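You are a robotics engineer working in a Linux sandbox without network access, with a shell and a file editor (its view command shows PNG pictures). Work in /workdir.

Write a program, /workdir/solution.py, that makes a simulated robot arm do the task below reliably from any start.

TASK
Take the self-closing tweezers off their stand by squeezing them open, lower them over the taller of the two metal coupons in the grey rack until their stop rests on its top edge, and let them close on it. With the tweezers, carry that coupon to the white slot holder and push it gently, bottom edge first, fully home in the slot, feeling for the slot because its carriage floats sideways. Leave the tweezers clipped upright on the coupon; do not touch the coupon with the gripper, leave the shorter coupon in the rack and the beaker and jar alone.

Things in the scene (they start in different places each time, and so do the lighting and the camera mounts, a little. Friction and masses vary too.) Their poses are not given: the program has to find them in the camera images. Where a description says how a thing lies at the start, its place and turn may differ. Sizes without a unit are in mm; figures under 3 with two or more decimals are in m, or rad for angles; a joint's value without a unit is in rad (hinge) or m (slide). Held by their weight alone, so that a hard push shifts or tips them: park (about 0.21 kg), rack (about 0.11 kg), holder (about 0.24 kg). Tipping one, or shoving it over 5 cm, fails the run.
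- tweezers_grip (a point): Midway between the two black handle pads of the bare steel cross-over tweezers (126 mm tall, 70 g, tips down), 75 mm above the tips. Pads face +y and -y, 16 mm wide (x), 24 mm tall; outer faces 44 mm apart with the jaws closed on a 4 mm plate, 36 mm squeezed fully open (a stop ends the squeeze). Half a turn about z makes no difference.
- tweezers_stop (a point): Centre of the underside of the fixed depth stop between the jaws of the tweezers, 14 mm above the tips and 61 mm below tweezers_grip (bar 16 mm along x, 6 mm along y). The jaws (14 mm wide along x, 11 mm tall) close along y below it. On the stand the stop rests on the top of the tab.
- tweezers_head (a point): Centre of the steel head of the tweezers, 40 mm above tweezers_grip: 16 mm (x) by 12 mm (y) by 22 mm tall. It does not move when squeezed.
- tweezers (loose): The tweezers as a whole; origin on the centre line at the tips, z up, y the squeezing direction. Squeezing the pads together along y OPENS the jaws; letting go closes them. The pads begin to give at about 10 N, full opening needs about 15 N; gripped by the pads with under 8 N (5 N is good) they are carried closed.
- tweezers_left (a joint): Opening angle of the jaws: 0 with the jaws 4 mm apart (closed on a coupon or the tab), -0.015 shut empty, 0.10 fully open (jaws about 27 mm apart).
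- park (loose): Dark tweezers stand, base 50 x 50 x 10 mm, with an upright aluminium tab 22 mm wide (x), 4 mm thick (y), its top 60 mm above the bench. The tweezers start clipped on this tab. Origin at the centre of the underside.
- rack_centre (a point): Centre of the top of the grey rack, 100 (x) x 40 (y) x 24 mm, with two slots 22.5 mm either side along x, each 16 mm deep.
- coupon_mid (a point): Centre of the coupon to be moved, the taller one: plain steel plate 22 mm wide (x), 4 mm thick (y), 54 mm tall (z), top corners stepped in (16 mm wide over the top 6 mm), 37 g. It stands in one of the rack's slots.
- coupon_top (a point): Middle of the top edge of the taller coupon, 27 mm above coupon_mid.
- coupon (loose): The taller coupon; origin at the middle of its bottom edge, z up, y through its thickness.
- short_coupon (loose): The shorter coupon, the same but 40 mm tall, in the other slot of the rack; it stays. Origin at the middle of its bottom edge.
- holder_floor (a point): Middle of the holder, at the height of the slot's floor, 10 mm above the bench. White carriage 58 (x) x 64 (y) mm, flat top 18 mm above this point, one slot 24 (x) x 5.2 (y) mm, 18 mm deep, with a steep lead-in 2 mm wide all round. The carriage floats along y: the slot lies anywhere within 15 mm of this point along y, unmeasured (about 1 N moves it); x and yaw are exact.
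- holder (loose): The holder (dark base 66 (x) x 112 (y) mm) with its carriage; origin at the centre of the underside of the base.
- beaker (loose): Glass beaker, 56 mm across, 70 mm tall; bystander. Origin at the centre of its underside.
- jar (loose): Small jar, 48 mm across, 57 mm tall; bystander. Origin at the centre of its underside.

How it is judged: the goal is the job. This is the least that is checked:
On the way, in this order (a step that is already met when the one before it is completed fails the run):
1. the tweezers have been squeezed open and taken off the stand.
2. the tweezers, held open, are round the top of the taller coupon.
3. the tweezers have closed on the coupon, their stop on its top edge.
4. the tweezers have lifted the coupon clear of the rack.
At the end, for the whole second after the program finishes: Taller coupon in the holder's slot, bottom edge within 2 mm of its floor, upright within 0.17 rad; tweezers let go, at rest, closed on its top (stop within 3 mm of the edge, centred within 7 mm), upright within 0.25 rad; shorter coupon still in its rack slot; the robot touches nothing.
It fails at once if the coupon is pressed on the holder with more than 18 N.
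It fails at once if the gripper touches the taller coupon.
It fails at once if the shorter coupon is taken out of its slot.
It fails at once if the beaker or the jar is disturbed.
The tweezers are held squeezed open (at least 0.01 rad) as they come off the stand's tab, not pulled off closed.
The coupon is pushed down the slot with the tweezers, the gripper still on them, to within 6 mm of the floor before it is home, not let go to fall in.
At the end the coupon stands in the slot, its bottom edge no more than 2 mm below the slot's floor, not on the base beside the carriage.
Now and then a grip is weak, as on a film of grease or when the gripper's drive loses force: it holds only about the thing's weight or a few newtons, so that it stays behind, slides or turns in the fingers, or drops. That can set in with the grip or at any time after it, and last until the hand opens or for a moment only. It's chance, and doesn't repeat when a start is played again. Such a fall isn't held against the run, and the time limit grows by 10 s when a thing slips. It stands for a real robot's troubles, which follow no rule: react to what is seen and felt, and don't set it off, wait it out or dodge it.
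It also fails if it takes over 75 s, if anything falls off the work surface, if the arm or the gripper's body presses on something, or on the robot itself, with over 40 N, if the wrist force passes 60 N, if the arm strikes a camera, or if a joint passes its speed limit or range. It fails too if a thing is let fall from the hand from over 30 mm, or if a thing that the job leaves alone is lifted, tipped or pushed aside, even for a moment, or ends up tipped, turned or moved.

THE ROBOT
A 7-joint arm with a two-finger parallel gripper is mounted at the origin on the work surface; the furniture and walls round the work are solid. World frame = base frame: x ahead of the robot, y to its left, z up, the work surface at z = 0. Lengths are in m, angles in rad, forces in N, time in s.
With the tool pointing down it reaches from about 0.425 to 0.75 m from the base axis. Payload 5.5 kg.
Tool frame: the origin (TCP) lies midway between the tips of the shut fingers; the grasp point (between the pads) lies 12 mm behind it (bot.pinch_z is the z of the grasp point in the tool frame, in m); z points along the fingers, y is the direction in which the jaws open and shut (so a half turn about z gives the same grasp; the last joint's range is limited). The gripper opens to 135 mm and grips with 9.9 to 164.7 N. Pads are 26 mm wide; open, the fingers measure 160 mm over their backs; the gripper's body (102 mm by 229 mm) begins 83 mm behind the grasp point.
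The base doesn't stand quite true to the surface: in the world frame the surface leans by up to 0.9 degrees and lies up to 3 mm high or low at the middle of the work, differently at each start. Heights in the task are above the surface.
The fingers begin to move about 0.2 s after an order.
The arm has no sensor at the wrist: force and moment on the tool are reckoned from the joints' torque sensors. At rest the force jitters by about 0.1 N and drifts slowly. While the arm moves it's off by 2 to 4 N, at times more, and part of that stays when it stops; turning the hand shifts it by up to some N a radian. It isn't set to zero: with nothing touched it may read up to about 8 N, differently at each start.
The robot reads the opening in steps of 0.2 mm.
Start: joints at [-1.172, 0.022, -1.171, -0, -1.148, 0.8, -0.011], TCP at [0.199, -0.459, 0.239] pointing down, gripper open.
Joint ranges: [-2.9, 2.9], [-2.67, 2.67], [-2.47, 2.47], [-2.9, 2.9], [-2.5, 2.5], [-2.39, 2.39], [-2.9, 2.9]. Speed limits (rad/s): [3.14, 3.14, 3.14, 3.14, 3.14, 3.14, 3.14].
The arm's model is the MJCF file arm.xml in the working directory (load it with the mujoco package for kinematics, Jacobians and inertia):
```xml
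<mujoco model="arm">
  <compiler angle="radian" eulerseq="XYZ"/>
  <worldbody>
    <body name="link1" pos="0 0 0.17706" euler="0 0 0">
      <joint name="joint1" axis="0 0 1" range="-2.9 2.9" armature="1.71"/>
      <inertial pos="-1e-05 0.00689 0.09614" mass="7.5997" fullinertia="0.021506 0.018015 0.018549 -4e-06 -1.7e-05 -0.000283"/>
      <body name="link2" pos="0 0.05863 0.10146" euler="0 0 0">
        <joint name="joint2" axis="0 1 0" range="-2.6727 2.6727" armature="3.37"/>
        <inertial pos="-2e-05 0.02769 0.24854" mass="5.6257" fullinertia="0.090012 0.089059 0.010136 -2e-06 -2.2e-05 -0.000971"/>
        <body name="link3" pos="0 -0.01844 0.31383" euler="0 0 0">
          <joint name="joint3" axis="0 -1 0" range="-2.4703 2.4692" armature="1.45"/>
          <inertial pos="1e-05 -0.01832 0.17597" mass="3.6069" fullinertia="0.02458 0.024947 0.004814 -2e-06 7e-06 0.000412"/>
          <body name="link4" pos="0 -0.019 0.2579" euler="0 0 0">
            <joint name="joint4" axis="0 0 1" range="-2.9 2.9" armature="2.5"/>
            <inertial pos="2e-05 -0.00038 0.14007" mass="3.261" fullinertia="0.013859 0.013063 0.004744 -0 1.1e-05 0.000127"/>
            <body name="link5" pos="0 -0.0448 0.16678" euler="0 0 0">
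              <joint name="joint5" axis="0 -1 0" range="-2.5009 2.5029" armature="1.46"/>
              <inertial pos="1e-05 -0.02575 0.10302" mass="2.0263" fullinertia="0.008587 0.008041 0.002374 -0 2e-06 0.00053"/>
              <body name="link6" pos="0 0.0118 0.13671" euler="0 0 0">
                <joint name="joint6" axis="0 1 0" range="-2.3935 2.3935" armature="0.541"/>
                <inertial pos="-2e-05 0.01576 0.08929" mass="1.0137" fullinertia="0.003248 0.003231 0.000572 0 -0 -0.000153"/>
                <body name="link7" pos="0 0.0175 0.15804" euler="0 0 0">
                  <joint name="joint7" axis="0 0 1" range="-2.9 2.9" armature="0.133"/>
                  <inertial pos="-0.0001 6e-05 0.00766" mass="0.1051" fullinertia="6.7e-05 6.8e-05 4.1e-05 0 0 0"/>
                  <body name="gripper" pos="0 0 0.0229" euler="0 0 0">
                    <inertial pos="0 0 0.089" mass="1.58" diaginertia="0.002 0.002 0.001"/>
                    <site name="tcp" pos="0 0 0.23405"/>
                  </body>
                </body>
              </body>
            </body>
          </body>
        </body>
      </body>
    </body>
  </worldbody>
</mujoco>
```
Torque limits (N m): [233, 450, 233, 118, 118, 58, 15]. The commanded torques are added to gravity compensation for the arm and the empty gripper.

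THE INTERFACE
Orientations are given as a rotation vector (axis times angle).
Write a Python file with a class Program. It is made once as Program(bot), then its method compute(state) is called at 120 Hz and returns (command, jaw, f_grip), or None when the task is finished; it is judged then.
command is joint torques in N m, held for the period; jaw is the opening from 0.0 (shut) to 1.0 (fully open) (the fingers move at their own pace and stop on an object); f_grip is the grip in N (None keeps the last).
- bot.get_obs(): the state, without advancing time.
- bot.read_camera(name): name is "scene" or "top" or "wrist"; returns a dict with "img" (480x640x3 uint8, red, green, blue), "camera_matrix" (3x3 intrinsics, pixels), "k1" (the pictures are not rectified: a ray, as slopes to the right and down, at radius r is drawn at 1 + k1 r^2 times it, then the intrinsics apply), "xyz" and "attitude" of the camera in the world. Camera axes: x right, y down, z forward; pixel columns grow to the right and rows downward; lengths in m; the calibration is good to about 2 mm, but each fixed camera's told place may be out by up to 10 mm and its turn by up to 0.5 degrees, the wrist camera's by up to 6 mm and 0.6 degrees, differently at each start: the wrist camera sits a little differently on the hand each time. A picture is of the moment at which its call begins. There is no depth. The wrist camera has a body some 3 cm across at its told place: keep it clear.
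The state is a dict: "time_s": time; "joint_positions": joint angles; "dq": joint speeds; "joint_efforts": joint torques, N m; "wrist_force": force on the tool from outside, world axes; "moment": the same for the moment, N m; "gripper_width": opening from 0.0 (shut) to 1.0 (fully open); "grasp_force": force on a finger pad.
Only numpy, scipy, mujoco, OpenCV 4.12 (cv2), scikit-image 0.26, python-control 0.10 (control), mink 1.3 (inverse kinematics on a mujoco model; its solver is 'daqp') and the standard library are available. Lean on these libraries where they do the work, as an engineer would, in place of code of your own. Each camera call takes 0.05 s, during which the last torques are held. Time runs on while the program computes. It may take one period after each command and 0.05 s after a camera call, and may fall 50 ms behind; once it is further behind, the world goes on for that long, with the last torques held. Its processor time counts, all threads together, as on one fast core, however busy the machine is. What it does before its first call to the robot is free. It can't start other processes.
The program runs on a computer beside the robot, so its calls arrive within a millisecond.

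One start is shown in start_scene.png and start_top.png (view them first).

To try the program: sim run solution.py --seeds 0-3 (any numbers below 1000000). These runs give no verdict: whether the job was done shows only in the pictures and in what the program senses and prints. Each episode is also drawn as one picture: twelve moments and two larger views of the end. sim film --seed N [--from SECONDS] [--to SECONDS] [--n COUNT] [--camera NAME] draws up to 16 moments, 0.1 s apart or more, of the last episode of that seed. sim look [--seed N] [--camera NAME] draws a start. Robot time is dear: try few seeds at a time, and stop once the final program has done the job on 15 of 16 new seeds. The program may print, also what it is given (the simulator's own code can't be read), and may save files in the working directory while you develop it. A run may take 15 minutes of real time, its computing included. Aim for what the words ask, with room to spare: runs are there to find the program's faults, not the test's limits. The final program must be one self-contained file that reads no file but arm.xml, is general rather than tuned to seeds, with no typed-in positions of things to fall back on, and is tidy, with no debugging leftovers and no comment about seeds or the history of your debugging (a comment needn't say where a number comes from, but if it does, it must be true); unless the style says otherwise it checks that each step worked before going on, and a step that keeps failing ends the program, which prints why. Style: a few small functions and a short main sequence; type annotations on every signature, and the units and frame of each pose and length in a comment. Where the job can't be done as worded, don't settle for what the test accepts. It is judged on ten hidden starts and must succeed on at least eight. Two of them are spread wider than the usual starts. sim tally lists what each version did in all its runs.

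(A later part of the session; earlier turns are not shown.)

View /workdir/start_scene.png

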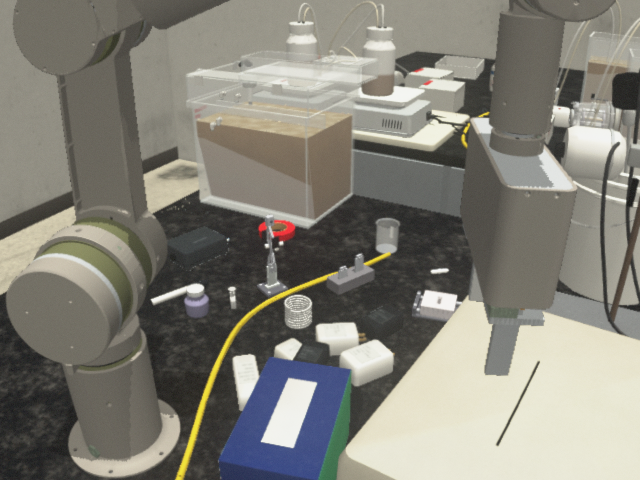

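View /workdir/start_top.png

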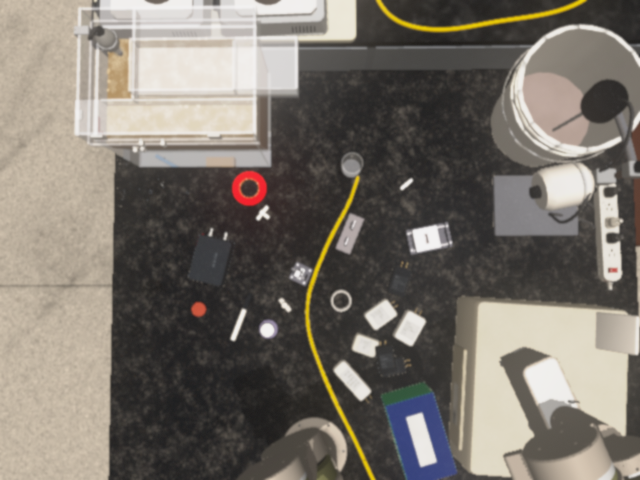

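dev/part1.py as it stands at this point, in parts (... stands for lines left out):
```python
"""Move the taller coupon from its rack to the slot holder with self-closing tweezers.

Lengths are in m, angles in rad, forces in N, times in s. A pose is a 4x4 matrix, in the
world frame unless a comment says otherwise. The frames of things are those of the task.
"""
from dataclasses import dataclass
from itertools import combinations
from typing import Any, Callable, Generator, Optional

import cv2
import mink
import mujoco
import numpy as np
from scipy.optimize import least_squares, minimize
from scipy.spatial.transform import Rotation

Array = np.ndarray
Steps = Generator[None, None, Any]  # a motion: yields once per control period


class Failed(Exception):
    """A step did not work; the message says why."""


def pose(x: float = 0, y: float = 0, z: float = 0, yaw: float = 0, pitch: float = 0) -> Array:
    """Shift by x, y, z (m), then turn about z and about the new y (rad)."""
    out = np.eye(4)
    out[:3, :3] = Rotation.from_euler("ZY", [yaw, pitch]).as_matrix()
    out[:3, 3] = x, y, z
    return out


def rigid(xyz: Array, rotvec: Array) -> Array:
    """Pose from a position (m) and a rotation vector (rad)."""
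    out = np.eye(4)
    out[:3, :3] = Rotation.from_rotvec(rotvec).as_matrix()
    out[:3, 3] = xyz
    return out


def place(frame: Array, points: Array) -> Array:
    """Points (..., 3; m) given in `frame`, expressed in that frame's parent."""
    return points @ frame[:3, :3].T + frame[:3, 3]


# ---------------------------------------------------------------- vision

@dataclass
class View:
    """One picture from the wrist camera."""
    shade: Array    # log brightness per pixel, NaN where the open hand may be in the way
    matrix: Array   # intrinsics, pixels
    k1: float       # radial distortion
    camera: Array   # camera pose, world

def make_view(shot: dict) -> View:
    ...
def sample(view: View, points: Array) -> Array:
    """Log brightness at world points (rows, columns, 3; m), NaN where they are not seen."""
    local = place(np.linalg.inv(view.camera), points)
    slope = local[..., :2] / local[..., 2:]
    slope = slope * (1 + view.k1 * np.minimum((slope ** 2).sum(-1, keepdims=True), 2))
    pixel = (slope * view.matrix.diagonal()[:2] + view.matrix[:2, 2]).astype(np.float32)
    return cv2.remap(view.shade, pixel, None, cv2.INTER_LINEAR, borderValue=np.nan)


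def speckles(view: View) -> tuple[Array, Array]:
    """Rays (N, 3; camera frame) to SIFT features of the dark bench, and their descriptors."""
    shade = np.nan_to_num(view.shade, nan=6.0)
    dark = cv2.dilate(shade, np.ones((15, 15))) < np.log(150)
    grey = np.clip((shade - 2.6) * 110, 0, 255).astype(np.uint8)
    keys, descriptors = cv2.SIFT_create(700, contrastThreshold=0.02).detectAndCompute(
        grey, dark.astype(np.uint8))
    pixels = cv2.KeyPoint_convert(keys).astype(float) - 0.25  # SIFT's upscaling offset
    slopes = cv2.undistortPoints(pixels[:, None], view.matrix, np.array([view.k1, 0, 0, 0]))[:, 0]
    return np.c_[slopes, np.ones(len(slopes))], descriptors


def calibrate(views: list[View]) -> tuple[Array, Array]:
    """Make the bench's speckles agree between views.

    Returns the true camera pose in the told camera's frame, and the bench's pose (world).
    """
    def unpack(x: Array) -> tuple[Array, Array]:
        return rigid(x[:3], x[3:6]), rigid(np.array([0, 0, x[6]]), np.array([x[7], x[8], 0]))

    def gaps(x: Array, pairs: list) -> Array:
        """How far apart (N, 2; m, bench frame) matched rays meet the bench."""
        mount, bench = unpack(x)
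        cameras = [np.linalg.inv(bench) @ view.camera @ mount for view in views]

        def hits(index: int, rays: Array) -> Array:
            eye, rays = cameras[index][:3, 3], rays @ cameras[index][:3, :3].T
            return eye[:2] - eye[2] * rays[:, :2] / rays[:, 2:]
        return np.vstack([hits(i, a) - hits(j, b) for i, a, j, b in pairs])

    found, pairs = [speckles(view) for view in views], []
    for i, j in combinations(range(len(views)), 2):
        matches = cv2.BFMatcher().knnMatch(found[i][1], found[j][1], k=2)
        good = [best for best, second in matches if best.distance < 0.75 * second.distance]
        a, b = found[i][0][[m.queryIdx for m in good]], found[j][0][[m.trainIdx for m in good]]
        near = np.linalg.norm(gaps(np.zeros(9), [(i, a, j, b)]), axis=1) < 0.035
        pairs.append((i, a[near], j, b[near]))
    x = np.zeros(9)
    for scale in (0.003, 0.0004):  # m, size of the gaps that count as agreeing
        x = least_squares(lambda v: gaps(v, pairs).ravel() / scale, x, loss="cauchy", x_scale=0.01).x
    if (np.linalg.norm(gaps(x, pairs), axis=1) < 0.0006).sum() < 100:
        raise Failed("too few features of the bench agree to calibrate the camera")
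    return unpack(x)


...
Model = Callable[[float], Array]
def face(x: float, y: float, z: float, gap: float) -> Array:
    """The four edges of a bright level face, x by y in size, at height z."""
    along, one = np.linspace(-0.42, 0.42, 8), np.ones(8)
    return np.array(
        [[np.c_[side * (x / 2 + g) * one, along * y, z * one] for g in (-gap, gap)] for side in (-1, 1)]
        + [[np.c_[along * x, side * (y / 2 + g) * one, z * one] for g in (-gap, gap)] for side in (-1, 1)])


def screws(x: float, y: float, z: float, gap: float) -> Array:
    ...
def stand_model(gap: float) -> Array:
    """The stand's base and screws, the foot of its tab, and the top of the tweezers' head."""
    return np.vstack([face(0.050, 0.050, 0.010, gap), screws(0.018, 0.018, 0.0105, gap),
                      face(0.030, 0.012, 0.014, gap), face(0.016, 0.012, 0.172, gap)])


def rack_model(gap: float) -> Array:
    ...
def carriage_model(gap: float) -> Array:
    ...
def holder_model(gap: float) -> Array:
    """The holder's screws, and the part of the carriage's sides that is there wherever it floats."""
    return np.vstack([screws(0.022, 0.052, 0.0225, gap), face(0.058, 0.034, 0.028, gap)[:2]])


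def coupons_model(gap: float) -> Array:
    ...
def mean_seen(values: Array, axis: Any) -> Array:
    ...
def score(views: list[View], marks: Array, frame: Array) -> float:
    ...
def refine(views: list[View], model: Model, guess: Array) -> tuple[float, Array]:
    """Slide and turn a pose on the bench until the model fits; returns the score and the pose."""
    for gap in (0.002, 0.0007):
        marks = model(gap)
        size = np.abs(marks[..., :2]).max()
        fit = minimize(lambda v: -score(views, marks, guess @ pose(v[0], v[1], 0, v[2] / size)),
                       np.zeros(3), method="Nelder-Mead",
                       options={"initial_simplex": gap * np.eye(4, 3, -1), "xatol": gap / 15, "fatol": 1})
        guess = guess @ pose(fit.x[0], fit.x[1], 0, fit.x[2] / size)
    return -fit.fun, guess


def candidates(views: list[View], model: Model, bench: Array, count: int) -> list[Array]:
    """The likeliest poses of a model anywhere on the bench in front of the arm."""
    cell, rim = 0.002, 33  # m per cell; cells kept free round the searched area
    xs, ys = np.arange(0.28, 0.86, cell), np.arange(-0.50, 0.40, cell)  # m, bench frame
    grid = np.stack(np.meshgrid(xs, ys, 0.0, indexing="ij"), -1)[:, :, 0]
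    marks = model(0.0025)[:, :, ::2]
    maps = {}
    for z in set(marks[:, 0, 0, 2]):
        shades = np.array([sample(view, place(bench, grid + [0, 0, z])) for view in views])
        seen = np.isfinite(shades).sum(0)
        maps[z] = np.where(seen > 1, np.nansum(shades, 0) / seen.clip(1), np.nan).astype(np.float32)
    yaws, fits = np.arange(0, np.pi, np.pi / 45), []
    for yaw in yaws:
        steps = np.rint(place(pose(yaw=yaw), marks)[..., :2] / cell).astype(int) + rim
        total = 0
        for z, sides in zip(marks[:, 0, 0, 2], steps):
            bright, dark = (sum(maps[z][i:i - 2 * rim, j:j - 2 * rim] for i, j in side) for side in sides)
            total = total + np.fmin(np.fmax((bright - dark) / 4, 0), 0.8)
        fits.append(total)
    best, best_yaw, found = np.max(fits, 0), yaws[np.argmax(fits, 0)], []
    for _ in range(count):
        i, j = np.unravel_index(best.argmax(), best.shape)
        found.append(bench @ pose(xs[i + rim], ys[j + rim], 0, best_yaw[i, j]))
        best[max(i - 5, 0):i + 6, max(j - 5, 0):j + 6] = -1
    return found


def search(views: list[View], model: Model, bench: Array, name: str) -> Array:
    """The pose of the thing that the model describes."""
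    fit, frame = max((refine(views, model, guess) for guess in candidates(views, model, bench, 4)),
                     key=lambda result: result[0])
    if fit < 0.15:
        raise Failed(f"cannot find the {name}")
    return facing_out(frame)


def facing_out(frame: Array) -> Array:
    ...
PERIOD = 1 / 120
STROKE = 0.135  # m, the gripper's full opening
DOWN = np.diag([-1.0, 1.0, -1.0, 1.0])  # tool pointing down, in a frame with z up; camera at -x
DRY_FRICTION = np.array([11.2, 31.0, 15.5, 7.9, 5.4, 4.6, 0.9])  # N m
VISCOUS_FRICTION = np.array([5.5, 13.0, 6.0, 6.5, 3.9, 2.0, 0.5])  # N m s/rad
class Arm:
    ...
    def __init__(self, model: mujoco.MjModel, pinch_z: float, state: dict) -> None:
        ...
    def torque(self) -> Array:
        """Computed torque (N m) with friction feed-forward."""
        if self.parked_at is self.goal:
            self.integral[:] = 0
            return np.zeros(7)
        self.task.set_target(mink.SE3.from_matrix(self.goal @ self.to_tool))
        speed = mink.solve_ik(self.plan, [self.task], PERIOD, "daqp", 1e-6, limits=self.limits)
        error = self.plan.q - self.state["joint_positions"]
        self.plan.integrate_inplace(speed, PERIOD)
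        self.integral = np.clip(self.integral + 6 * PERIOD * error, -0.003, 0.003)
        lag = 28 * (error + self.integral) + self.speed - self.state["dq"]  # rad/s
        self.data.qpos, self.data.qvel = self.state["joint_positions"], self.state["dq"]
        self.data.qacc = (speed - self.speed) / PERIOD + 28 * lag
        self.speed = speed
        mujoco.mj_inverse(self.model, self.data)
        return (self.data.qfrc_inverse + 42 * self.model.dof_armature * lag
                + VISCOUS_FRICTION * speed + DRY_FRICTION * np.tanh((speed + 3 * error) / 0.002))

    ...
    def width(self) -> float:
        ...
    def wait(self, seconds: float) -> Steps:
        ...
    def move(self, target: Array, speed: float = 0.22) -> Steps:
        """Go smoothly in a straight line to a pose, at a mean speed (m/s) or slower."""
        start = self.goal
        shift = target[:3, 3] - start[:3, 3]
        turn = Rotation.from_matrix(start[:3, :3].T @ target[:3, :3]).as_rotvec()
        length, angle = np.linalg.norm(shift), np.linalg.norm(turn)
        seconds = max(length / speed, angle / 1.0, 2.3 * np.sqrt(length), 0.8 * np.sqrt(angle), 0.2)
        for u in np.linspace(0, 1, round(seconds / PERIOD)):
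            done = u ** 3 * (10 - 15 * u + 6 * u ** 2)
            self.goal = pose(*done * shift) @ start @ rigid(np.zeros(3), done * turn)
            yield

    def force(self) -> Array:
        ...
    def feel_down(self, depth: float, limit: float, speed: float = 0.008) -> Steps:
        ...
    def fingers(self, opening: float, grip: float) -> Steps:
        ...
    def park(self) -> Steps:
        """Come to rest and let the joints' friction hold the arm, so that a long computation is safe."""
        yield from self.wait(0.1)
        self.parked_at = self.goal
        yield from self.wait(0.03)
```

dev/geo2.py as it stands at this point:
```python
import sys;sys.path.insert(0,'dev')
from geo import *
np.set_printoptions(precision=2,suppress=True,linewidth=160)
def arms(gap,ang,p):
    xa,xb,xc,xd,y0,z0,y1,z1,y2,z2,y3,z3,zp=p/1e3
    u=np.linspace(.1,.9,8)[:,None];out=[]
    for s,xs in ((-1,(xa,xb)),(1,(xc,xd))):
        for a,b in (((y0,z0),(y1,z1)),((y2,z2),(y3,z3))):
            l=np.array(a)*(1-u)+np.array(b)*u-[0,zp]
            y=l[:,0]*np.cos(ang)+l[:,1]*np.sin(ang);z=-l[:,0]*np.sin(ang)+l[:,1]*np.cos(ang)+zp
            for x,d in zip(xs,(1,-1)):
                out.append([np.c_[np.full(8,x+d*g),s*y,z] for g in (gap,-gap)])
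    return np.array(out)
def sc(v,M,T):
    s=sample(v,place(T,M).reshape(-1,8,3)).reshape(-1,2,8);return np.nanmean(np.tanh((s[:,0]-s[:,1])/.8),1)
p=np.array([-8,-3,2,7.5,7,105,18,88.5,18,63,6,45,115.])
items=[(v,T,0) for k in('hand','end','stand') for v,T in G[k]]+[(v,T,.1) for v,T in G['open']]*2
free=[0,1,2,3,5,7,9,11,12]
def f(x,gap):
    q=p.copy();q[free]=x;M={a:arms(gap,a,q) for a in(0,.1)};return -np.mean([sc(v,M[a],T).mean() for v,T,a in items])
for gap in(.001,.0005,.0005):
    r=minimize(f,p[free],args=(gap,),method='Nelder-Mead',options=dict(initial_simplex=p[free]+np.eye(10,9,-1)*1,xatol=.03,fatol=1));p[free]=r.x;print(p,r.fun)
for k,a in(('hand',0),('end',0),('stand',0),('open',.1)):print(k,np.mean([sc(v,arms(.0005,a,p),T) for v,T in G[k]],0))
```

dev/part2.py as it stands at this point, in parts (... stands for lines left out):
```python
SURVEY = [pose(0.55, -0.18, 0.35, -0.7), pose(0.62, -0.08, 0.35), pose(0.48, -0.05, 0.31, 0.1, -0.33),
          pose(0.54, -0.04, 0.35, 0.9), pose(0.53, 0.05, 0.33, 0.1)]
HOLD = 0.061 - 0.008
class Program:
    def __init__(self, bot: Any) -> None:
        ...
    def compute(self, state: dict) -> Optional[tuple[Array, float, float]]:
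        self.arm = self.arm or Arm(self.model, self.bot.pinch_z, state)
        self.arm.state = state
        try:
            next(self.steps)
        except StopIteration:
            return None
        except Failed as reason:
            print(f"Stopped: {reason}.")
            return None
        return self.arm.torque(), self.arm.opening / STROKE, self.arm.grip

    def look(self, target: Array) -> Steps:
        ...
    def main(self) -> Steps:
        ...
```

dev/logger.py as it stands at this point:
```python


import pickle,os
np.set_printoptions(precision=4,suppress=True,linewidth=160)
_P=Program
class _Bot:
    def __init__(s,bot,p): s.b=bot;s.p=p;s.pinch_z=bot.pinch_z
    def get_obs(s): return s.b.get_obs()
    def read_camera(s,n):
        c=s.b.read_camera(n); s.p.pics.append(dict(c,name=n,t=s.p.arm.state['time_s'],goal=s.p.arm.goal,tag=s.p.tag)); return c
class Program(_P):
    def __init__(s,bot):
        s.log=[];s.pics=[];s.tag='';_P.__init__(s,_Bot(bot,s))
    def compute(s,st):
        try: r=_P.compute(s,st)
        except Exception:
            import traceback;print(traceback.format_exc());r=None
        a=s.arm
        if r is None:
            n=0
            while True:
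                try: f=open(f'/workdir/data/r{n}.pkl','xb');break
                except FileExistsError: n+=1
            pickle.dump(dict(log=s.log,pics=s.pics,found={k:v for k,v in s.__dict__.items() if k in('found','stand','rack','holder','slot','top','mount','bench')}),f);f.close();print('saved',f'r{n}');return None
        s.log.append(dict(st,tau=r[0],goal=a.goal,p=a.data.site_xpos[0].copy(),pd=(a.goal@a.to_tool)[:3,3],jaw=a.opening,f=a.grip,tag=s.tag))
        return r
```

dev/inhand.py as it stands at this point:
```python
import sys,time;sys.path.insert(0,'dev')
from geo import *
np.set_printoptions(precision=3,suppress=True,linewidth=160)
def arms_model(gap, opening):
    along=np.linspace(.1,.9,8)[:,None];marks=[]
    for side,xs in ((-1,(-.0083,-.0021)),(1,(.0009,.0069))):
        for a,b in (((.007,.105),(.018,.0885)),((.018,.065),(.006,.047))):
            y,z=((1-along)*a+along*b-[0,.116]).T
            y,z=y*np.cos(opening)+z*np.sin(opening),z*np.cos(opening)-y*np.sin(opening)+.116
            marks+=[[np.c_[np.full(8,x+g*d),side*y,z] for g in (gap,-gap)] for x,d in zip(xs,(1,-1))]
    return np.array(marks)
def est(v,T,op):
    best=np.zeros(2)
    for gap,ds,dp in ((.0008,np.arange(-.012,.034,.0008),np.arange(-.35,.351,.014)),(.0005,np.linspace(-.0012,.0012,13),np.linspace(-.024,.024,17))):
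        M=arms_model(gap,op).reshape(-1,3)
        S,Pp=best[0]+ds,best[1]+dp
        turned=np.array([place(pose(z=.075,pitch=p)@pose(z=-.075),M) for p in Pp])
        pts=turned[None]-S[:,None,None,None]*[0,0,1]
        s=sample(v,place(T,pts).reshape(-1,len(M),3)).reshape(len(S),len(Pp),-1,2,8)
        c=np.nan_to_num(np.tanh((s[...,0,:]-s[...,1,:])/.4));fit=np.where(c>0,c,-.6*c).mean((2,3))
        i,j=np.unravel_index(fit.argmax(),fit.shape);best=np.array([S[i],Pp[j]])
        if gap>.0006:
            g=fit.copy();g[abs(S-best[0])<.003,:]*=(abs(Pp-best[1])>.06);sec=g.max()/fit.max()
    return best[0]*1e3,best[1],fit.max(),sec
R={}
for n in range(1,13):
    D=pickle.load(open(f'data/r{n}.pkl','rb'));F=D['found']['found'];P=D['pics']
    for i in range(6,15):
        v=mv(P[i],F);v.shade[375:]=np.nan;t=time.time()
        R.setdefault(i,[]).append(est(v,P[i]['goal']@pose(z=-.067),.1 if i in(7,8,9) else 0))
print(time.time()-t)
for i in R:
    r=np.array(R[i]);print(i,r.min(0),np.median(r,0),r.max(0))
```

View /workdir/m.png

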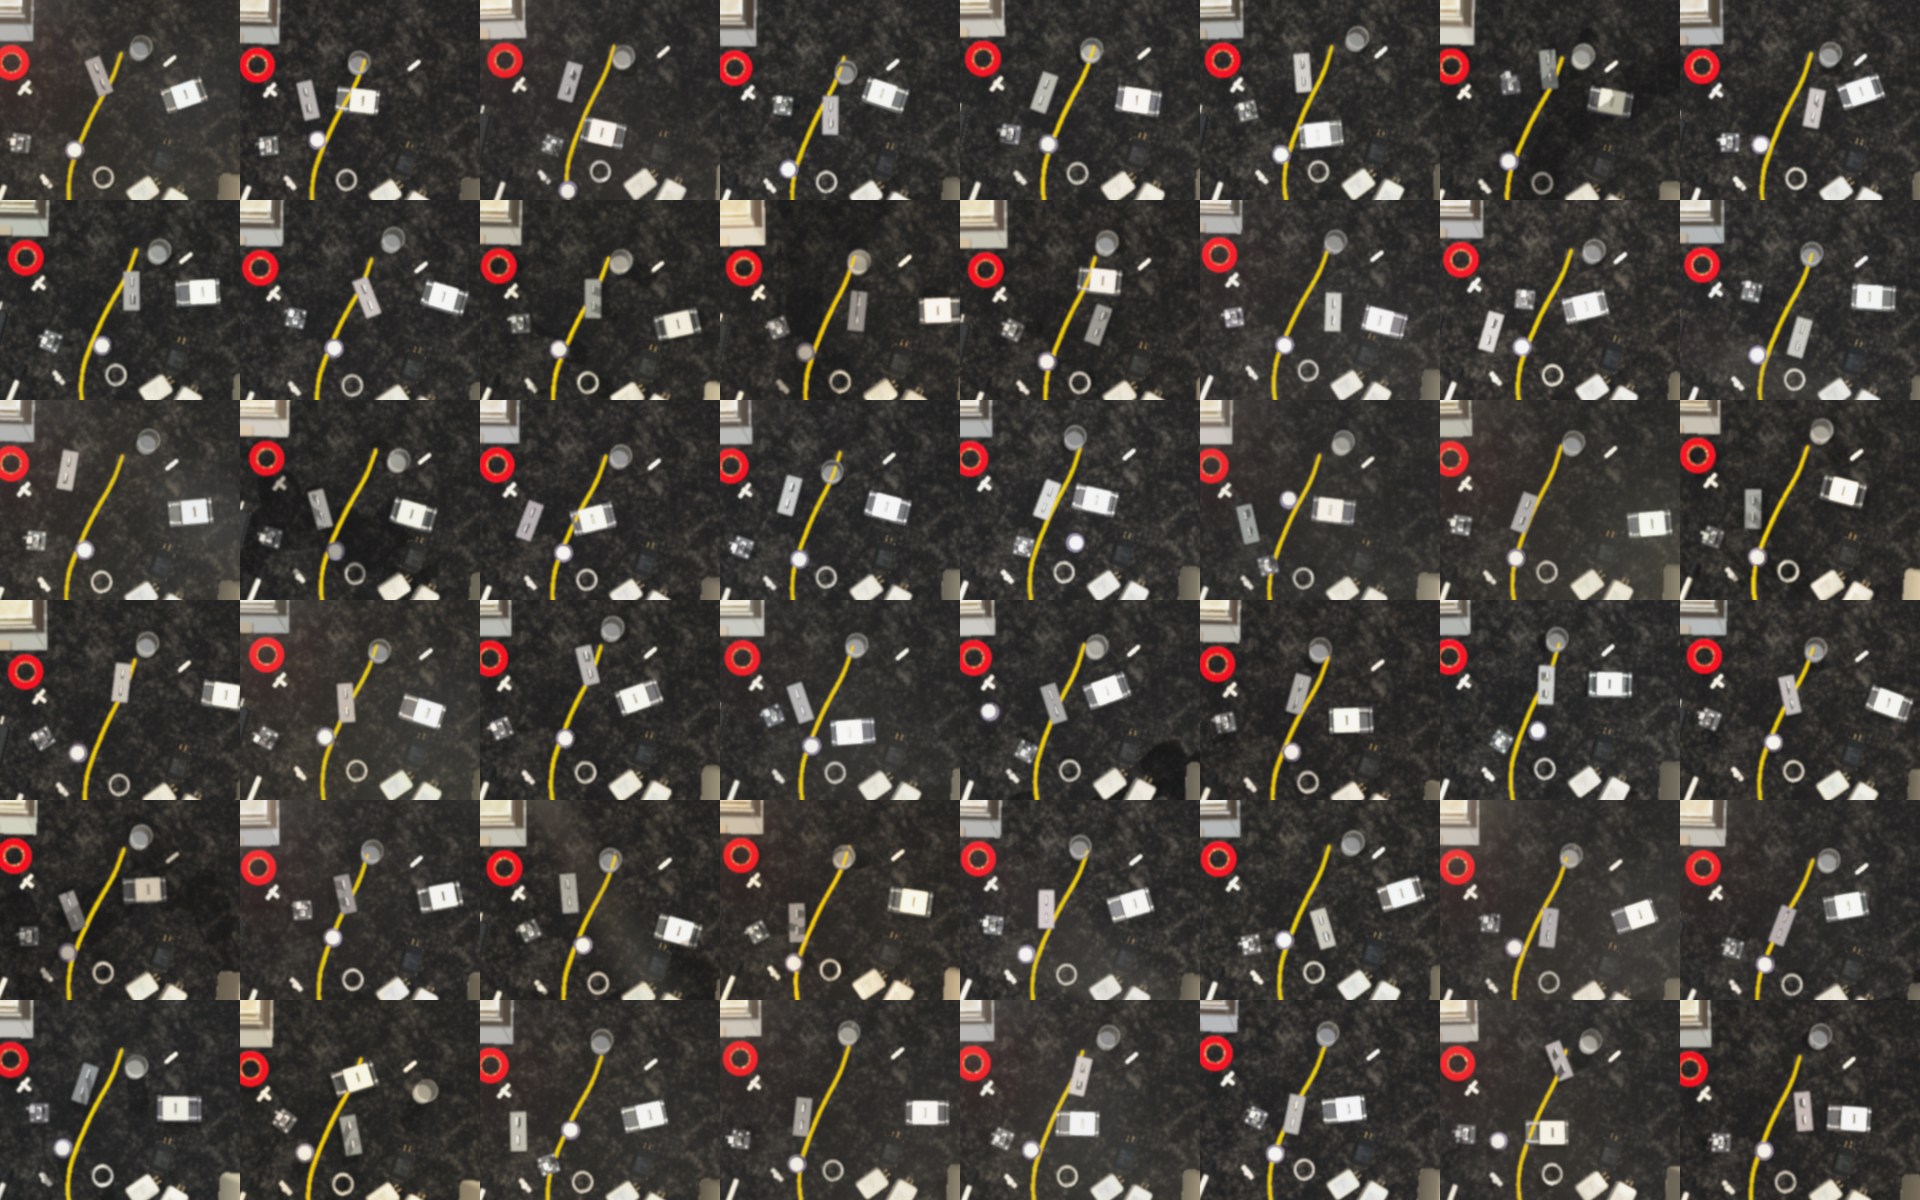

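```bash
cd /workdir; cat > solution.py <<'E'
"""Move the taller coupon from its rack to the slot holder with self-closing tweezers.

Lengths are in m, angles in rad, forces in N, times in s. A pose is a 4x4 matrix, in the
world frame unless a comment says otherwise. The frames of things are those of the task.
The hand's frame is at the grasp point: z up the fingers, y across them, the camera at -x.
"""
from dataclasses import dataclass
from itertools import combinations
from typing import Any, Callable, Generator, Optional

import cv2
import mink
import mujoco
import numpy as np
from numpy.linalg import inv, norm
from scipy.optimize import least_squares, minimize
from scipy.spatial.transform import Rotation

Array = np.ndarray
Steps = Generator[None, None, Any]  # an action: yields once per control period


class Failed(Exception):
    """A step did not work; the message says why."""


def pose(x: float = 0, y: float = 0, z: float = 0, yaw: float = 0, pitch: float = 0) -> Array:
    """Shift by x, y, z (m), then turn about z and about the new y (rad)."""
    return rigid(np.array([x, y, z]), Rotation.from_euler("ZY", [yaw, pitch]).as_rotvec())


def rigid(xyz: Array, rotvec: Array) -> Array:
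    """Pose from a position (m) and a rotation vector (rad)."""
    out = np.eye(4)
    out[:3, :3], out[:3, 3] = Rotation.from_rotvec(rotvec).as_matrix(), xyz
    return out


def place(frame: Array, points: Array) -> Array:
    """Points (..., 3; m) given in `frame`, expressed in that frame's parent."""
    return points @ frame[:3, :3].T + frame[:3, 3]


# ---------------------------------------------------------------- wrist camera

@dataclass
class View:
    """One picture from the wrist camera."""
    shade: Array   # log brightness per pixel, NaN where the hand may be in the way
    matrix: Array  # intrinsics, pixels
    k1: float      # radial distortion
    camera: Array  # camera pose, world


def make_view(shot: dict, mount: Array) -> View:
    """`mount` is the true camera pose in the told camera's frame."""
    shade = np.log(cv2.cvtColor(shot["img"], cv2.COLOR_RGB2GRAY).astype(np.float32) + 10)
    shade[268:, :245] = shade[268:, 490:] = shade[375:] = np.nan
    return View(shade, shot["camera_matrix"], shot["k1"], rigid(shot["xyz"], shot["attitude"]) @ mount)


def sample(view: View, points: Array) -> Array:
    """Log brightness at world points (rows, columns, 3; m), NaN where they are not seen."""
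    local = place(inv(view.camera), points)
    slope = local[..., :2] / local[..., 2:]
    slope = slope * (1 + view.k1 * np.minimum((slope ** 2).sum(-1, keepdims=True), 2))
    pixel = (slope * view.matrix.diagonal()[:2] + view.matrix[:2, 2]).astype(np.float32)
    return cv2.remap(view.shade, pixel, None, cv2.INTER_LINEAR, borderValue=np.nan)


def speckles(view: View) -> tuple[Array, Array]:
    """Rays (N, 3; camera frame) to SIFT features of the dark bench, and their descriptors."""
    shade = np.nan_to_num(view.shade, nan=6.0)
    dark = (cv2.dilate(shade, np.ones((15, 15))) < np.log(150)).astype(np.uint8)
    grey = np.clip((shade - 2.6) * 110, 0, 255).astype(np.uint8)
    keys, descriptors = cv2.SIFT_create(1000, contrastThreshold=0.02).detectAndCompute(grey, dark)
    if len(keys) < 20:
        raise Failed("the wrist camera sees too little of the bench")
    pixels = cv2.KeyPoint_convert(keys).astype(float) - 0.25  # less SIFT's upscaling offset
    slopes = cv2.undistortPoints(pixels[:, None], view.matrix, np.array([view.k1, 0, 0, 0]))[:, 0]
    return np.c_[slopes, np.ones(len(slopes))], descriptors


def calibrate(views: list[View]) -> tuple[Array, Array]:
    """The camera's mount and the bench's pose that make the bench's speckles agree between views."""
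    def unpack(x: Array) -> tuple[Array, Array]:
        return rigid(x[:3], x[3:6]), rigid(np.array([0, 0, x[6]]), np.array([x[7], x[8], 0]))

    def gaps(x: Array, pairs: list) -> Array:
        """How far apart (N, 2; m, bench frame) matched rays meet the bench."""
        mount, bench = unpack(x)
        cameras = [inv(bench) @ view.camera @ mount for view in views]

        def hits(index: int, rays: Array) -> Array:
            eye, rays = cameras[index][:3, 3], rays @ cameras[index][:3, :3].T
            return eye[:2] - eye[2] * rays[:, :2] / rays[:, 2:]
        return np.vstack([hits(i, a) - hits(j, b) for i, a, j, b in pairs])

    found, pairs, x = [speckles(view) for view in views], [], np.zeros(9)
    for i, j in combinations(range(len(views)), 2):
        matches = cv2.BFMatcher().knnMatch(found[i][1], found[j][1], k=2)
        good = [best for best, second in matches if best.distance < 0.75 * second.distance]
        a, b = found[i][0][[m.queryIdx for m in good]], found[j][0][[m.trainIdx for m in good]]
        near = norm(gaps(x, [(i, a, j, b)]), axis=1) < 0.035
        pairs.append((i, a[near], j, b[near]))
    for scale in (0.003, 0.0004):  # m, size of the gaps that count as agreeing
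        x = least_squares(lambda v: gaps(v, pairs).ravel() / scale, x, loss="cauchy", x_scale=0.01).x
    if (norm(gaps(x, pairs), axis=1) < 0.0006).sum() < 60:
        raise Failed("too few features of the bench agree to calibrate the camera")
    return unpack(x)


# ---------------------------------------------------------------- what things look like

# A model gives marks (marks, 2, 8, 3; m, in the thing's frame). A mark is eight points that
# should look bright and eight that should look darker, `gap` (m) to either side of an outline.
Model = Callable[[float], Array]


def face(x: float, y: float, z: float, gap: float) -> Array:
    """The four edges of a bright level face, x by y in size, at height z."""
    along, one, gaps = np.linspace(-0.42, 0.42, 8), np.ones(8), (-gap, gap)
    return np.array([[np.c_[s * (x / 2 + g) * one, along * y, z * one] for g in gaps] for s in (-1, 1)]
                    + [[np.c_[along * x, s * (y / 2 + g) * one, z * one] for g in gaps] for s in (-1, 1)])


def screws(x: float, y: float, z: float, gap: float) -> Array:
    """Four bright screw heads, about 6 mm across, at (+-x, +-y, z)."""
    turn = np.arange(8) * np.pi / 4
    ring = np.c_[np.cos(turn), np.sin(turn), np.zeros(8)]
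    return np.array([[ring * (0.0032 + g) + [a, b, z] for g in (-gap, gap)]
                     for a in (-x, x) for b in (-y, y)])


def stand_model(gap: float) -> Array:
    """The stand's base and screws, the foot of its tab, and the top of the tweezers' head."""
    return np.vstack([face(0.050, 0.050, 0.010, gap), screws(0.018, 0.018, 0.0105, gap),
                      face(0.030, 0.012, 0.014, gap), face(0.016, 0.012, 0.172, gap)])


def rack_model(gap: float) -> Array:
    """The rack's top."""
    return face(0.100, 0.040, 0.024, gap)


def holder_model(gap: float) -> Array:
    """The holder's screws, and the part of the carriage's sides that is there wherever it floats."""
    return np.vstack([screws(0.022, 0.052, 0.0225, gap), face(0.058, 0.034, 0.028, gap)[:2]])


def arms_model(gap: float, opening: float) -> Array:
    """The edges of the four slanting bars of the tweezers' arms, opened by an angle."""
    along, hinge, marks = np.linspace(0.1, 0.9, 8)[:, None], np.array([0, 0, 0.116]), []
    for side, edges in ((-1, (-0.0083, -0.0021)), (1, (0.0009, 0.0069))):  # x of an arm's two edges
        swing = rigid(hinge, np.array([-side * opening, 0, 0]))
        for top, bottom in (((0.007, 0.105), (0.018, 0.0885)), ((0.018, 0.065), (0.006, 0.047))):  # |y|, z
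            y, z = ((1 - along) * top + along * bottom).T
            bar = place(swing, np.c_[np.zeros(8), side * y, z] - hinge)
            marks += [[bar + [x + g * inward, 0, 0] for g in (gap, -gap)] for x, inward in zip(edges, (1, -1))]
    return np.array(marks)


# ---------------------------------------------------------------- finding things

def score(views: list[View], marks: Array, frame: Array, full: float = 0.6) -> float:
    """How clearly (up to 1) the marks show at `frame`; a log contrast of `full` counts as clear."""
    points = place(frame, marks).reshape(-1, 8, 3)
    shades = np.array([sample(view, points) for view in views]).reshape(len(views), -1, 2, 8)
    contrast = np.tanh((shades[:, :, 0] - shades[:, :, 1]) / full)
    each = np.nansum(contrast, (0, 2)) / (np.isfinite(contrast).sum((0, 2)) + 0.5)
    return float(each.mean() - 0.5 * each.std())


def refine(views: list[View], model: Model, frame: Array) -> tuple[float, Array]:
    """Slide and turn a pose on the bench until the model fits; returns the score and the pose."""
    for gap in (0.002, 0.0007):
        marks = model(gap)
        size = np.abs(marks[..., :2]).max()
        fit = minimize(lambda v: -score(views, marks, frame @ pose(v[0], v[1], 0, v[2] / size)),
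                       np.zeros(3), method="Nelder-Mead",
                       options={"initial_simplex": gap * np.eye(4, 3, -1), "xatol": gap / 15, "fatol": 1})
        frame = frame @ pose(fit.x[0], fit.x[1], 0, fit.x[2] / size)
    return -fit.fun, frame


def candidates(views: list[View], model: Model, bench: Array, count: int = 6) -> list[Array]:
    """The likeliest poses of a model anywhere on the bench in front of the arm."""
    cell, rim = 0.002, 33  # m per cell; cells kept free round the searched area
    xs, ys = np.arange(0.28, 0.86, cell), np.arange(-0.52, 0.42, cell)  # m, bench frame
    grid = np.stack(np.meshgrid(xs, ys, 0.0, indexing="ij"), -1)[:, :, 0]
    marks, maps = model(0.0025)[:, :, ::2], {}
    for z in set(marks[:, 0, 0, 2]):  # a map of the bench in focus at each mark's height
        shades = np.array([sample(view, place(bench, grid + [0, 0, z])) for view in views])
        seen = np.isfinite(shades).sum(0)
        maps[z] = np.where(seen > 0, np.nansum(shades, 0) / seen.clip(1), np.nan).astype(np.float32)
    yaws = np.arange(0, np.pi, np.pi / 45)
    fits = np.zeros((len(yaws), len(xs) - 2 * rim, len(ys) - 2 * rim), np.float32)
    for fit, yaw in zip(fits, yaws):
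        cells = np.rint(place(pose(yaw=yaw), marks)[..., :2] / cell).astype(int) + rim
        for z, sides in zip(marks[:, 0, 0, 2], cells):
            bright, dark = (sum(maps[z][i:i - 2 * rim, j:j - 2 * rim] for i, j in side) for side in sides)
            fit += np.fmin(np.fmax((bright - dark) / 4, 0), 0.8)
    best, found = fits.max(0), []
    for _ in range(count):
        i, j = np.unravel_index(best.argmax(), best.shape)
        found.append(bench @ pose(xs[i + rim], ys[j + rim], 0, yaws[fits[:, i, j].argmax()]))
        best[max(i - 5, 0):i + 6, max(j - 5, 0):j + 6] = -1
    return found


def best_fit(views: list[View], model: Model, guesses: list[Array], name: str) -> Array:
    """The pose of a thing, refined from the best guess, with x pointing away from the arm's base."""
    fit, frame = max((refine(views, model, guess) for guess in guesses), key=lambda result: result[0])
    if fit < 0.12:
        raise Failed(f"cannot find the {name}")
    return frame if frame[:2, 0] @ frame[:2, 3] > 0 else frame @ pose(yaw=np.pi)


def taller_top(views: list[View], rack: Array) -> Array:
    """Pose of the middle of the taller coupon's top edge."""
    def fit(x: float) -> float:  # m, the taller coupon's place in the rack's frame
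        return score(views, np.vstack([face(0.016, 0.004, 0.062, 0.001) + [x, 0, 0],
                                       face(0.016, 0.004, 0.048, 0.001) - [x, 0, 0]]), rack, 0.15)
    return rack @ pose(max((-0.0225, 0.0225), key=fit), 0, 0.062)


def carriage_offset(views: list[View], holder: Array) -> float:
    """Where the carriage, and so its slot, is seen along the holder's y (m)."""
    marks = face(0.058, 0.064, 0.028, 0.001)
    return max(np.arange(-0.017, 0.017, 0.0003), key=lambda y: score(views, marks, holder @ pose(y=y)))


def slip(slide: float, turn: float) -> Array:
    """The tweezers, in their former frame, after sliding down (m) and turning about the pads (rad)."""
    return pose(z=0.075 - slide, pitch=turn) @ pose(z=-0.075)


def measure_slip(view: View, expected: Array, opening: float) -> tuple[float, float, float]:
    """Slide (m) and turn (rad) of the tweezers from a pose, zero unless clearly seen, and the fit."""
    slides, turns = np.arange(-0.024, 0.034, 0.0006), np.arange(-0.36, 0.365, 0.01)
    marks = arms_model(0.0007, opening).reshape(-1, 3)
    points = np.array([place(slip(0, turn), marks) for turn in turns]) - np.outer(slides, [0, 0, 1])[:, None, None]
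    shades = sample(view, place(expected, points).reshape(-1, len(marks), 3))
    shades = shades.reshape(len(slides), len(turns), -1, 2, 8)
    contrast = np.nan_to_num(np.tanh((shades[..., 0, :] - shades[..., 1, :]) / 0.4))
    fits = np.maximum(contrast, -0.6 * contrast).mean((2, 3))  # what lies behind may be the brighter
    unmoved = fits[np.ix_(abs(slides) < 0.0015, abs(turns) < 0.025)].max()
    if fits.max() < unmoved + 0.05:
        return 0.0, 0.0, unmoved
    i, j = np.unravel_index(fits.argmax(), fits.shape)
    return slides[i], turns[j], fits.max()


# ---------------------------------------------------------------- arm

PERIOD = 1 / 120  # s
STROKE = 0.135  # m, the gripper's full opening
DRY_FRICTION = np.array([11.2, 31.0, 15.5, 7.9, 5.4, 4.6, 0.9])  # N m
VISCOUS_FRICTION = np.array([5.5, 13.0, 6.0, 6.5, 3.9, 2.0, 0.5])  # N m s/rad


class Arm:
    """Stiff tracking of `goal`, the hand's pose, and the basic motions."""

    def __init__(self, model: mujoco.MjModel, pinch_z: float, state: dict) -> None:
        self.model, self.data, self.state = model, mujoco.MjData(model), state
        self.to_tool = pose(pitch=np.pi) @ pose(z=-pinch_z)  # the tool frame in the hand's frame
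        self.plan = mink.Configuration(model, state["joint_positions"])
        self.task = mink.FrameTask("tcp", "site", position_cost=1.0, orientation_cost=1.0)
        self.limits = [mink.ConfigurationLimit(model)]
        self.goal = self.plan.get_transform_frame_to_world("tcp", "site").as_matrix() @ inv(self.to_tool)
        self.speed, self.integral = np.zeros(7), np.zeros(7)  # rad/s, rad
        self.opening = STROKE  # m, as ordered
        self.parked_at: Optional[Array] = None  # no torque until the goal changes from this

    @property
    def width(self) -> float:
        """Measured opening of the fingers, m."""
        return self.state["gripper_width"] * STROKE

    def torque(self) -> Array:
        """Computed torque (N m) with friction feed-forward."""
        if self.parked_at is self.goal:
            self.integral[:] = 0
            return np.zeros(7)
        self.task.set_target(mink.SE3.from_matrix(self.goal @ self.to_tool))
        speed = mink.solve_ik(self.plan, [self.task], PERIOD, "daqp", 1e-6, limits=self.limits)
        error = self.plan.q - self.state["joint_positions"]
        self.plan.integrate_inplace(speed, PERIOD)
        self.integral = np.clip(self.integral + 6 * PERIOD * error, -0.003, 0.003)
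        lag = 28 * (error + self.integral) + self.speed - self.state["dq"]  # rad/s
        self.data.qpos, self.data.qvel = self.state["joint_positions"], self.state["dq"]
        self.data.qacc = (speed - self.speed) / PERIOD + 28 * lag
        self.speed = speed
        mujoco.mj_inverse(self.model, self.data)
        return (self.data.qfrc_inverse + 42 * self.model.dof_armature * lag
                + VISCOUS_FRICTION * speed + DRY_FRICTION * np.tanh((speed + 3 * error) / 0.002))

    def move(self, target: Array, speed: float = 0.2) -> Steps:
        """Go smoothly in a straight line to a pose, at a mean speed (m/s) or slower."""
        start = self.goal
        shift = target[:3, 3] - start[:3, 3]
        turn = Rotation.from_matrix(start[:3, :3].T @ target[:3, :3]).as_rotvec()
        seconds = max(norm(shift) / speed, 2.3 * norm(shift) ** 0.5, 1.15 * norm(turn), norm(turn) ** 0.5, 0.1)
        for u in np.linspace(0, 1, round(seconds / PERIOD)):
            done = u ** 3 * (10 - 15 * u + 6 * u ** 2)
            self.goal = rigid(done * shift, np.zeros(3)) @ start @ rigid(np.zeros(3), done * turn)
            yield

    def feel(self, target: Array, speed: float = 0.012, limit: float = 4.0) -> Steps:
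        """Creep (m/s) to the target's position; True if stopped by an upward push of `limit` (N)."""
        start, pushes = self.goal, []
        shift = target[:3, 3] - start[:3, 3]
        for done in np.linspace(0, 1, round(norm(shift) / speed / PERIOD) + 2):
            self.goal = rigid(done * shift, np.zeros(3)) @ start
            yield
            pushes.append(self.state["wrist_force"][2])
            if pushes[-1] - np.median(pushes[-60:]) > limit:  # the median follows the sensors' offset
                return True
        return False

    def fingers(self, opening: float) -> Steps:
        """Order an opening (m) and wait until the fingers have stopped."""
        self.opening, widths = opening, []
        while len(widths) < 54 or (np.ptp(widths[-18:]) > 0.0003 and len(widths) < 300):
            widths.append(self.width)
            yield

    def park(self) -> Steps:
        """Come to rest and let the joints' friction hold the arm, so that a long computation is safe."""
        yield from range(12)
        self.parked_at = self.goal
        yield from range(4)


# ---------------------------------------------------------------- the job

# Hand poses for the first pictures: turned and tilted, so that they also calibrate the camera.
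SURVEY = [pose(0.55, -0.21, 0.35, -0.7), pose(0.63, -0.10, 0.35), pose(0.48, -0.05, 0.31, 0.1, -0.33),
          pose(0.54, -0.02, 0.35, 0.9), pose(0.56, 0.09, 0.36, 0.1)]
GRIP = pose(z=0.071, pitch=-0.3)  # the hand in the tweezers' frame; leans back, clear of the furniture
STOP = 0.014       # m, the tweezers' stop above their tips
RIDE = 0.0022      # m, how far the tweezers rise in the fingers when squeezed open
LOOSE = 0.058      # m, opening of the fingers that clears the pads
SQUEEZE = 25.0     # N, grip that holds the tweezers fully open
CARRY = 4.2        # N, pad force that leaves them closed; below the least grip, so set by the opening
TRIES = 4


class Program:
    """Runs `main`, one step per control period."""

    def __init__(self, bot: Any) -> None:
        self.bot, self.steps = bot, self.main()
        self.model = mujoco.MjModel.from_xml_path("arm.xml")
        self.model.opt.gravity[:] = 0  # the robot adds gravity compensation itself
        self.arm: Optional[Arm] = None
        self.mount = np.eye(4)  # true camera pose in the told camera's frame
        self.held = inv(GRIP)   # the tweezers' pose in the hand's frame
        self.weak = False       # whether the present grip has given way

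    def compute(self, state: dict) -> Optional[tuple[Array, float, float]]:
        self.arm = self.arm or Arm(self.model, self.bot.pinch_z, state)
        self.arm.state = state
        try:
            next(self.steps)
        except StopIteration:
            return None
        except Failed as reason:
            print(f"Stopped: {reason}.")
            return None
        return self.arm.torque(), self.arm.opening / STROKE, SQUEEZE

    def main(self) -> Steps:
        tab, coupon, holder, slot_y = yield from self.survey()
        yield from self.take_tweezers(tab)
        yield from self.take_coupon(coupon)
        home = yield from self.insert(holder, slot_y)
        yield from self.let_go(home)
        print("Done: the coupon is home, with the tweezers standing on it.")

    def survey(self) -> Steps:
        """Returns the poses of the tab's top, the coupon's top and the holder, and the slot's y (m) in it."""
        yield from self.arm.move(pose(z=0.07) @ self.arm.goal)
        views = []
        for spot in SURVEY:
            views.append((yield from self.look(spot)))
        self.mount, bench = calibrate(views)
        for view in views:
            view.camera = view.camera @ self.mount
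        things = {"holder": holder_model, "rack": rack_model, "tweezers' stand": stand_model}
        rough = [best_fit(views, model, candidates(views, model, bench), name) for name, model in things.items()]
        for frame in (rough[0], rough[2]):
            views.append((yield from self.look(frame @ pose(z=0.23))))
        holder, rack, stand = (best_fit(views, model, [guess], name)
                               for (name, model), guess in zip(things.items(), rough))
        return stand @ pose(z=0.060), taller_top(views, rack), holder, carriage_offset(views, holder)

    def take_tweezers(self, tab: Array) -> Steps:
        """Squeeze the tweezers open and lift them off the tab, whose top is at this pose."""
        yield from self.grab(tab @ pose(z=-STOP))
        for _ in range(TRIES):
            if (yield from self.lifts(self.squeezed)):
                yield from self.carry(tab @ pose(z=0.030))
                return
            yield from self.seat(tab)
        raise Failed("the tweezers will not come off their stand")

    def take_coupon(self, top: Array) -> Steps:
        """Close the tweezers on the coupon, whose top is at this pose, and lift it out."""
        yield from self.carry(top @ pose(z=0.028))
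        yield from self.check_grip()
        for _ in range(TRIES):
            yield from self.seat(top)
            yield from self.ease_closed()
            if (yield from self.lifts(self.clamped)):
                yield from self.carry(top @ pose(z=0.070 - STOP), 0.07)  # its bottom above the beaker's rim
                return
        raise Failed("the coupon will not come out of the rack")

    def insert(self, holder: Array, slot_y: float) -> Steps:
        """Feel for the slot, starting where it was seen; returns the tweezers' pose with the coupon home."""
        floor = holder @ pose(z=0.010 + 0.054 - STOP)
        yield from self.carry(floor @ pose(y=slot_y, z=0.068), 0.15)
        yield from self.check_grip()
        if self.arm.state["grasp_force"] > CARRY + 3:  # empty jaws spring the pads against the fingers
            raise Failed("the coupon has left the tweezers")
        for y in [slot_y] + sorted(np.linspace(-0.014, 0.014, 8), key=lambda v: abs(v - slot_y)):
            home = floor @ pose(y=y)
            yield from self.carry(home @ pose(z=0.024), 0.08)
            if (yield from self.lower(home)):
                return home
            yield from self.carry(home @ pose(z=0.024), 0.08)
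        raise Failed("the coupon finds no slot in the holder")

    def let_go(self, home: Array) -> Steps:
        """Release the tweezers, see that they stay at this pose, and withdraw."""
        yield from self.arm.fingers(0.09)
        slide, turn, fit = measure_slip((yield from self.look(home @ GRIP)), home, 0.0)
        yield from self.arm.move(pose(z=0.09) @ self.arm.goal)
        yield from self.arm.park()
        if fit < 0.25 or abs(slide) > 0.004 or abs(turn) > 0.17:
            raise Failed("the tweezers are not seen standing upright on the coupon")

    def look(self, hand: Array) -> Steps:
        """Go to a pose, come to rest and return a view."""
        if hand is not self.arm.goal:
            yield from self.arm.move(hand)
        yield from self.arm.park()
        return make_view(self.bot.read_camera("wrist"), self.mount)

    def carry(self, tweezers: Array, speed: float = 0.2) -> Steps:
        """Bring the held tweezers to a pose at a mean speed (m/s)."""
        yield from self.arm.move(tweezers @ inv(self.held), speed)

    def height(self, frame: Array) -> float:
        """Height (m) of the held tweezers' tips in a frame."""
        return (inv(frame) @ self.arm.goal @ self.held)[2, 3]

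    def squeezed(self) -> bool:
        """Whether the fingers hold the tweezers fully open."""
        return 0.034 < self.arm.width < 0.038 and self.arm.state["grasp_force"] > 0.6 * SQUEEZE

    def clamped(self) -> bool:
        """Whether the fingers hold the tweezers lightly, closed on something."""
        return abs(self.arm.state["grasp_force"] - CARRY) < 2

    def grab(self, tweezers: Array) -> Steps:
        """Take a fresh grip on the tweezers standing at a pose, and squeeze them open."""
        for _ in range(TRIES):
            yield from self.arm.fingers(LOOSE)
            yield from self.arm.move(tweezers @ GRIP)
            yield from self.arm.fingers(0.0)
            if self.squeezed():
                self.held, self.weak = inv(GRIP) @ slip(-RIDE, 0), False
                return
        raise Failed("the tweezers cannot be squeezed open")

    def check_grip(self) -> Steps:
        """Look at the tweezers in the fingers; note any slip in `held` and `weak`."""
        view = yield from self.look(self.arm.goal)
        if self.arm.width < 0.033 or self.arm.state["grasp_force"] < 0.05:
            raise Failed("the tweezers have dropped out of the fingers")
        opening = np.clip((0.044 - self.arm.width) / 0.08, -0.015, 0.1)  # rad
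        slide, turn, _ = measure_slip(view, self.arm.goal @ self.held, opening)
        if slide or turn:
            print(f"The tweezers slid {slide * 1000:.1f} mm and turned {turn:.2f} rad in the fingers.")
            self.held, self.weak = self.held @ slip(slide, turn), True

    def lifts(self, holding: Callable[[], bool]) -> Steps:
        """Rise 10 mm, stopping at once if `holding` fails; True if the tweezers came along."""
        for _ in self.arm.move(pose(z=0.010) @ self.arm.goal, 0.025):
            if not holding():
                break
            yield
        yield from self.check_grip()
        self.weak |= not holding()
        return not self.weak

    def lower(self, rest: Array) -> Steps:
        """Lower the tweezers gently until they rest at a pose; False if something stops them higher."""
        for _ in range(2):
            yield from self.carry(rest @ pose(z=max(self.height(rest), 0) + 0.001))
            felt = yield from self.arm.feel(rest @ pose(z=-0.006) @ inv(self.held))
            yield from self.check_grip()
            if self.height(rest) < -0.004:
                raise Failed("the tweezers met nothing where they should have come to rest")
            self.weak |= not felt
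            if self.height(rest) < 0.0025:
                return True
        return False

    def seat(self, edge: Array) -> Steps:
        """Rest the open tweezers' stop on the edge at this pose; renew the grip if it has given way."""
        for _ in range(TRIES):
            shut = not self.squeezed() and self.height(edge) > 0  # only their tips can rest on it then
            arrived = yield from self.lower(edge @ pose(z=0 if shut else -STOP))
            if arrived and self.squeezed() and not self.weak:
                return
            print("The grip is weak: taking a fresh one.")
            yield from self.grab(edge @ pose(z=0 if self.height(edge) > -0.003 else -STOP))
        raise Failed("the tweezers cannot be seated, held open, on the edge")

    def ease_closed(self) -> Steps:
        """Ease the squeeze until the jaws have closed and the pads are held with the force CARRY."""
        opening = self.arm.width + 0.0077  # m, just short of the pads' full width
        yield from self.arm.move(pose(z=RIDE) @ self.arm.goal)
        self.held = self.held @ slip(RIDE, 0)
        for _ in range(8):
            yield from self.arm.fingers(opening)
            excess = self.arm.state["grasp_force"] - CARRY
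            if abs(excess) < 0.7:
                return
            opening += excess / 27e3  # N/m, stiffness of the fingers on the closed tweezers
        self.weak = True
E
cat > dev/logger.py <<'E'


import pickle,os
np.set_printoptions(precision=4,suppress=True,linewidth=160)
_P=Program
_ms=measure_slip
_NOW=[0]
def measure_slip(v,e,o):
    r=_ms(v,e,o);_NOW.append((_NOW[0],e,o,r));return r
_bf=best_fit;_FITS=[]
def best_fit(views,model,guesses,name):
    f=_bf(views,model,guesses,name)
    if len(guesses)==1:_FITS.append(f)
    return f
class _Bot:
    def __init__(s,bot,p): s.b=bot;s.p=p;s.pinch_z=bot.pinch_z
    def get_obs(s): return s.b.get_obs()
    def read_camera(s,n):
        c=s.b.read_camera(n); s.p.pics.append(dict(c,name=n,t=s.p.arm.state['time_s'],goal=s.p.arm.goal,held=s.p.held));_NOW[0]=len(s.p.pics)-1; return c
class Program(_P):
    def __init__(s,bot):
        s.log=[];s.pics=[];s.tag='';s.t0=0;_P.__init__(s,_Bot(bot,s))
    def lower(s,rest):
        s.tag2=s.tag
        r=yield from _P.lower(s,rest);print(f"t={s.arm.state['time_s']:.1f} lower",r,round(s.height(rest)*1e3,2),'F',round(s.arm.state['grasp_force'],2));return r
    def inject(s,st,r): return r
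    def compute(s,st):
        try: r=_P.compute(s,st)
        except Exception:
            import traceback;print(traceback.format_exc());r=None
        a=s.arm
        if r is None:
            n=0
            while True:
                try: f=open(f'/workdir/data/r{n}.pkl','xb');break
                except FileExistsError: n+=1
            pickle.dump(dict(log=s.log,pics=s.pics,mount=s.mount,slips=_NOW[1:],fits=_FITS),f);f.close();print('saved',f'r{n}','slipfits',np.array([x[3][2] for x in _NOW[1:]]).round(2));return None
        g=s.steps;names=[]
        while hasattr(g,'gi_code'): names.append(g.gi_code.co_name);g=g.gi_yieldfrom
        s.tag='/'.join(names[1:])
        r=s.inject(st,r)
        s.log.append(dict(st,tau=r[0],goal=a.goal,p=a.data.site_xpos[0].copy(),pd=(a.goal@a.to_tool)[:3,3],jaw=r[1],tag=s.tag))
        return r
E
cat solution.py dev/logger.py > dev/v2.py
python - <<'E'
import sys;sys.path.insert(0,'.');sys.path.insert(0,'dev')
import solution as S,numpy as np,mujoco
src=open('dev/inhand.py').read();ns={'np':np};exec(src[src.index('def arms_model'):src.index('def est')],ns)
print(abs(ns['arms_model'](.001,.1)-S.arms_model(.001,.1)).max())
# joint ranges and speeds over extreme layouts, kinematics only
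m=mujoco.MjModel.from_xml_path('arm.xml');np.set_printoptions(precision=2,suppress=True)
P=S.pose
for st,rk,ho in [((.41,.0,-.9),(.74,.03,-.5),(.52,-.36,.5)),((.40,.18,.9),(.48,-.14,.5),(.68,-.33,-.5)),((.62,.2,-1.2),(.5,.1,.5),(.45,-.05,-.5))]:
    a=S.Arm(m,-.0115,dict(joint_positions=np.array([-1.172,.022,-1.171,0,-1.148,.8,-.011]),dq=np.zeros(7)))
    f=lambda o,z:P(o[0],o[1],z,o[2]);mx=0
    for T in [P(z=.07)@a.goal]+S.SURVEY+[f(ho,.23),f(st,.23),f(st,.046)@S.GRIP,f(st,.09)@S.GRIP,f(rk,.09)@S.GRIP,f(rk,.048)@S.GRIP,f(rk,.118)@S.GRIP,f(ho,.118)@S.GRIP,f(ho,.05)@S.GRIP]:
        for _ in a.move(T):a.torque();mx=np.maximum(mx,abs(a.speed))
        if T[2,3]<.13:print(a.plan.q,np.abs(a.plan.get_transform_frame_to_world('tcp','site').as_matrix()-T@a.to_tool).max().round(5))
    print('speed',mx)
E
```

```text
1.734723475976807e-18
[ 0.36 -0.43 -1.88 -0.29 -1.25  0.35  1.24] 0.0
[ 0.16  0.39 -1.12 -0.18 -0.82  0.57  0.67] 0.0
[-0.85  0.25 -1.25  0.29 -0.96  0.62 -1.34] 0.0
speed [0.98 1.77 1.96 0.7  0.77 1.59 2.06]
[ 0.17 -0.5  -1.91  0.2  -1.22  0.29 -0.72] 0.0
[-0.57 -0.23 -1.72  0.26 -1.11  0.4  -1.07] 0.0
[-0.45  0.36 -1.15 -0.02 -0.79  0.54  0.05] 0.0
speed [0.91 1.77 1.96 0.49 0.77 1.59 2.06]
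[ 0.53  0.46 -1.02 -0.3  -0.91  0.78  1.7 ] 0.0
[ 0.05 -0.32 -1.78  0.13 -1.12  0.29 -0.45] 0.0
[ 0.06 -0.47 -1.89 -0.16 -1.2   0.27  0.56] 0.0
speed [0.74 1.77 1.96 0.73 0.77 1.59 2.17]
```

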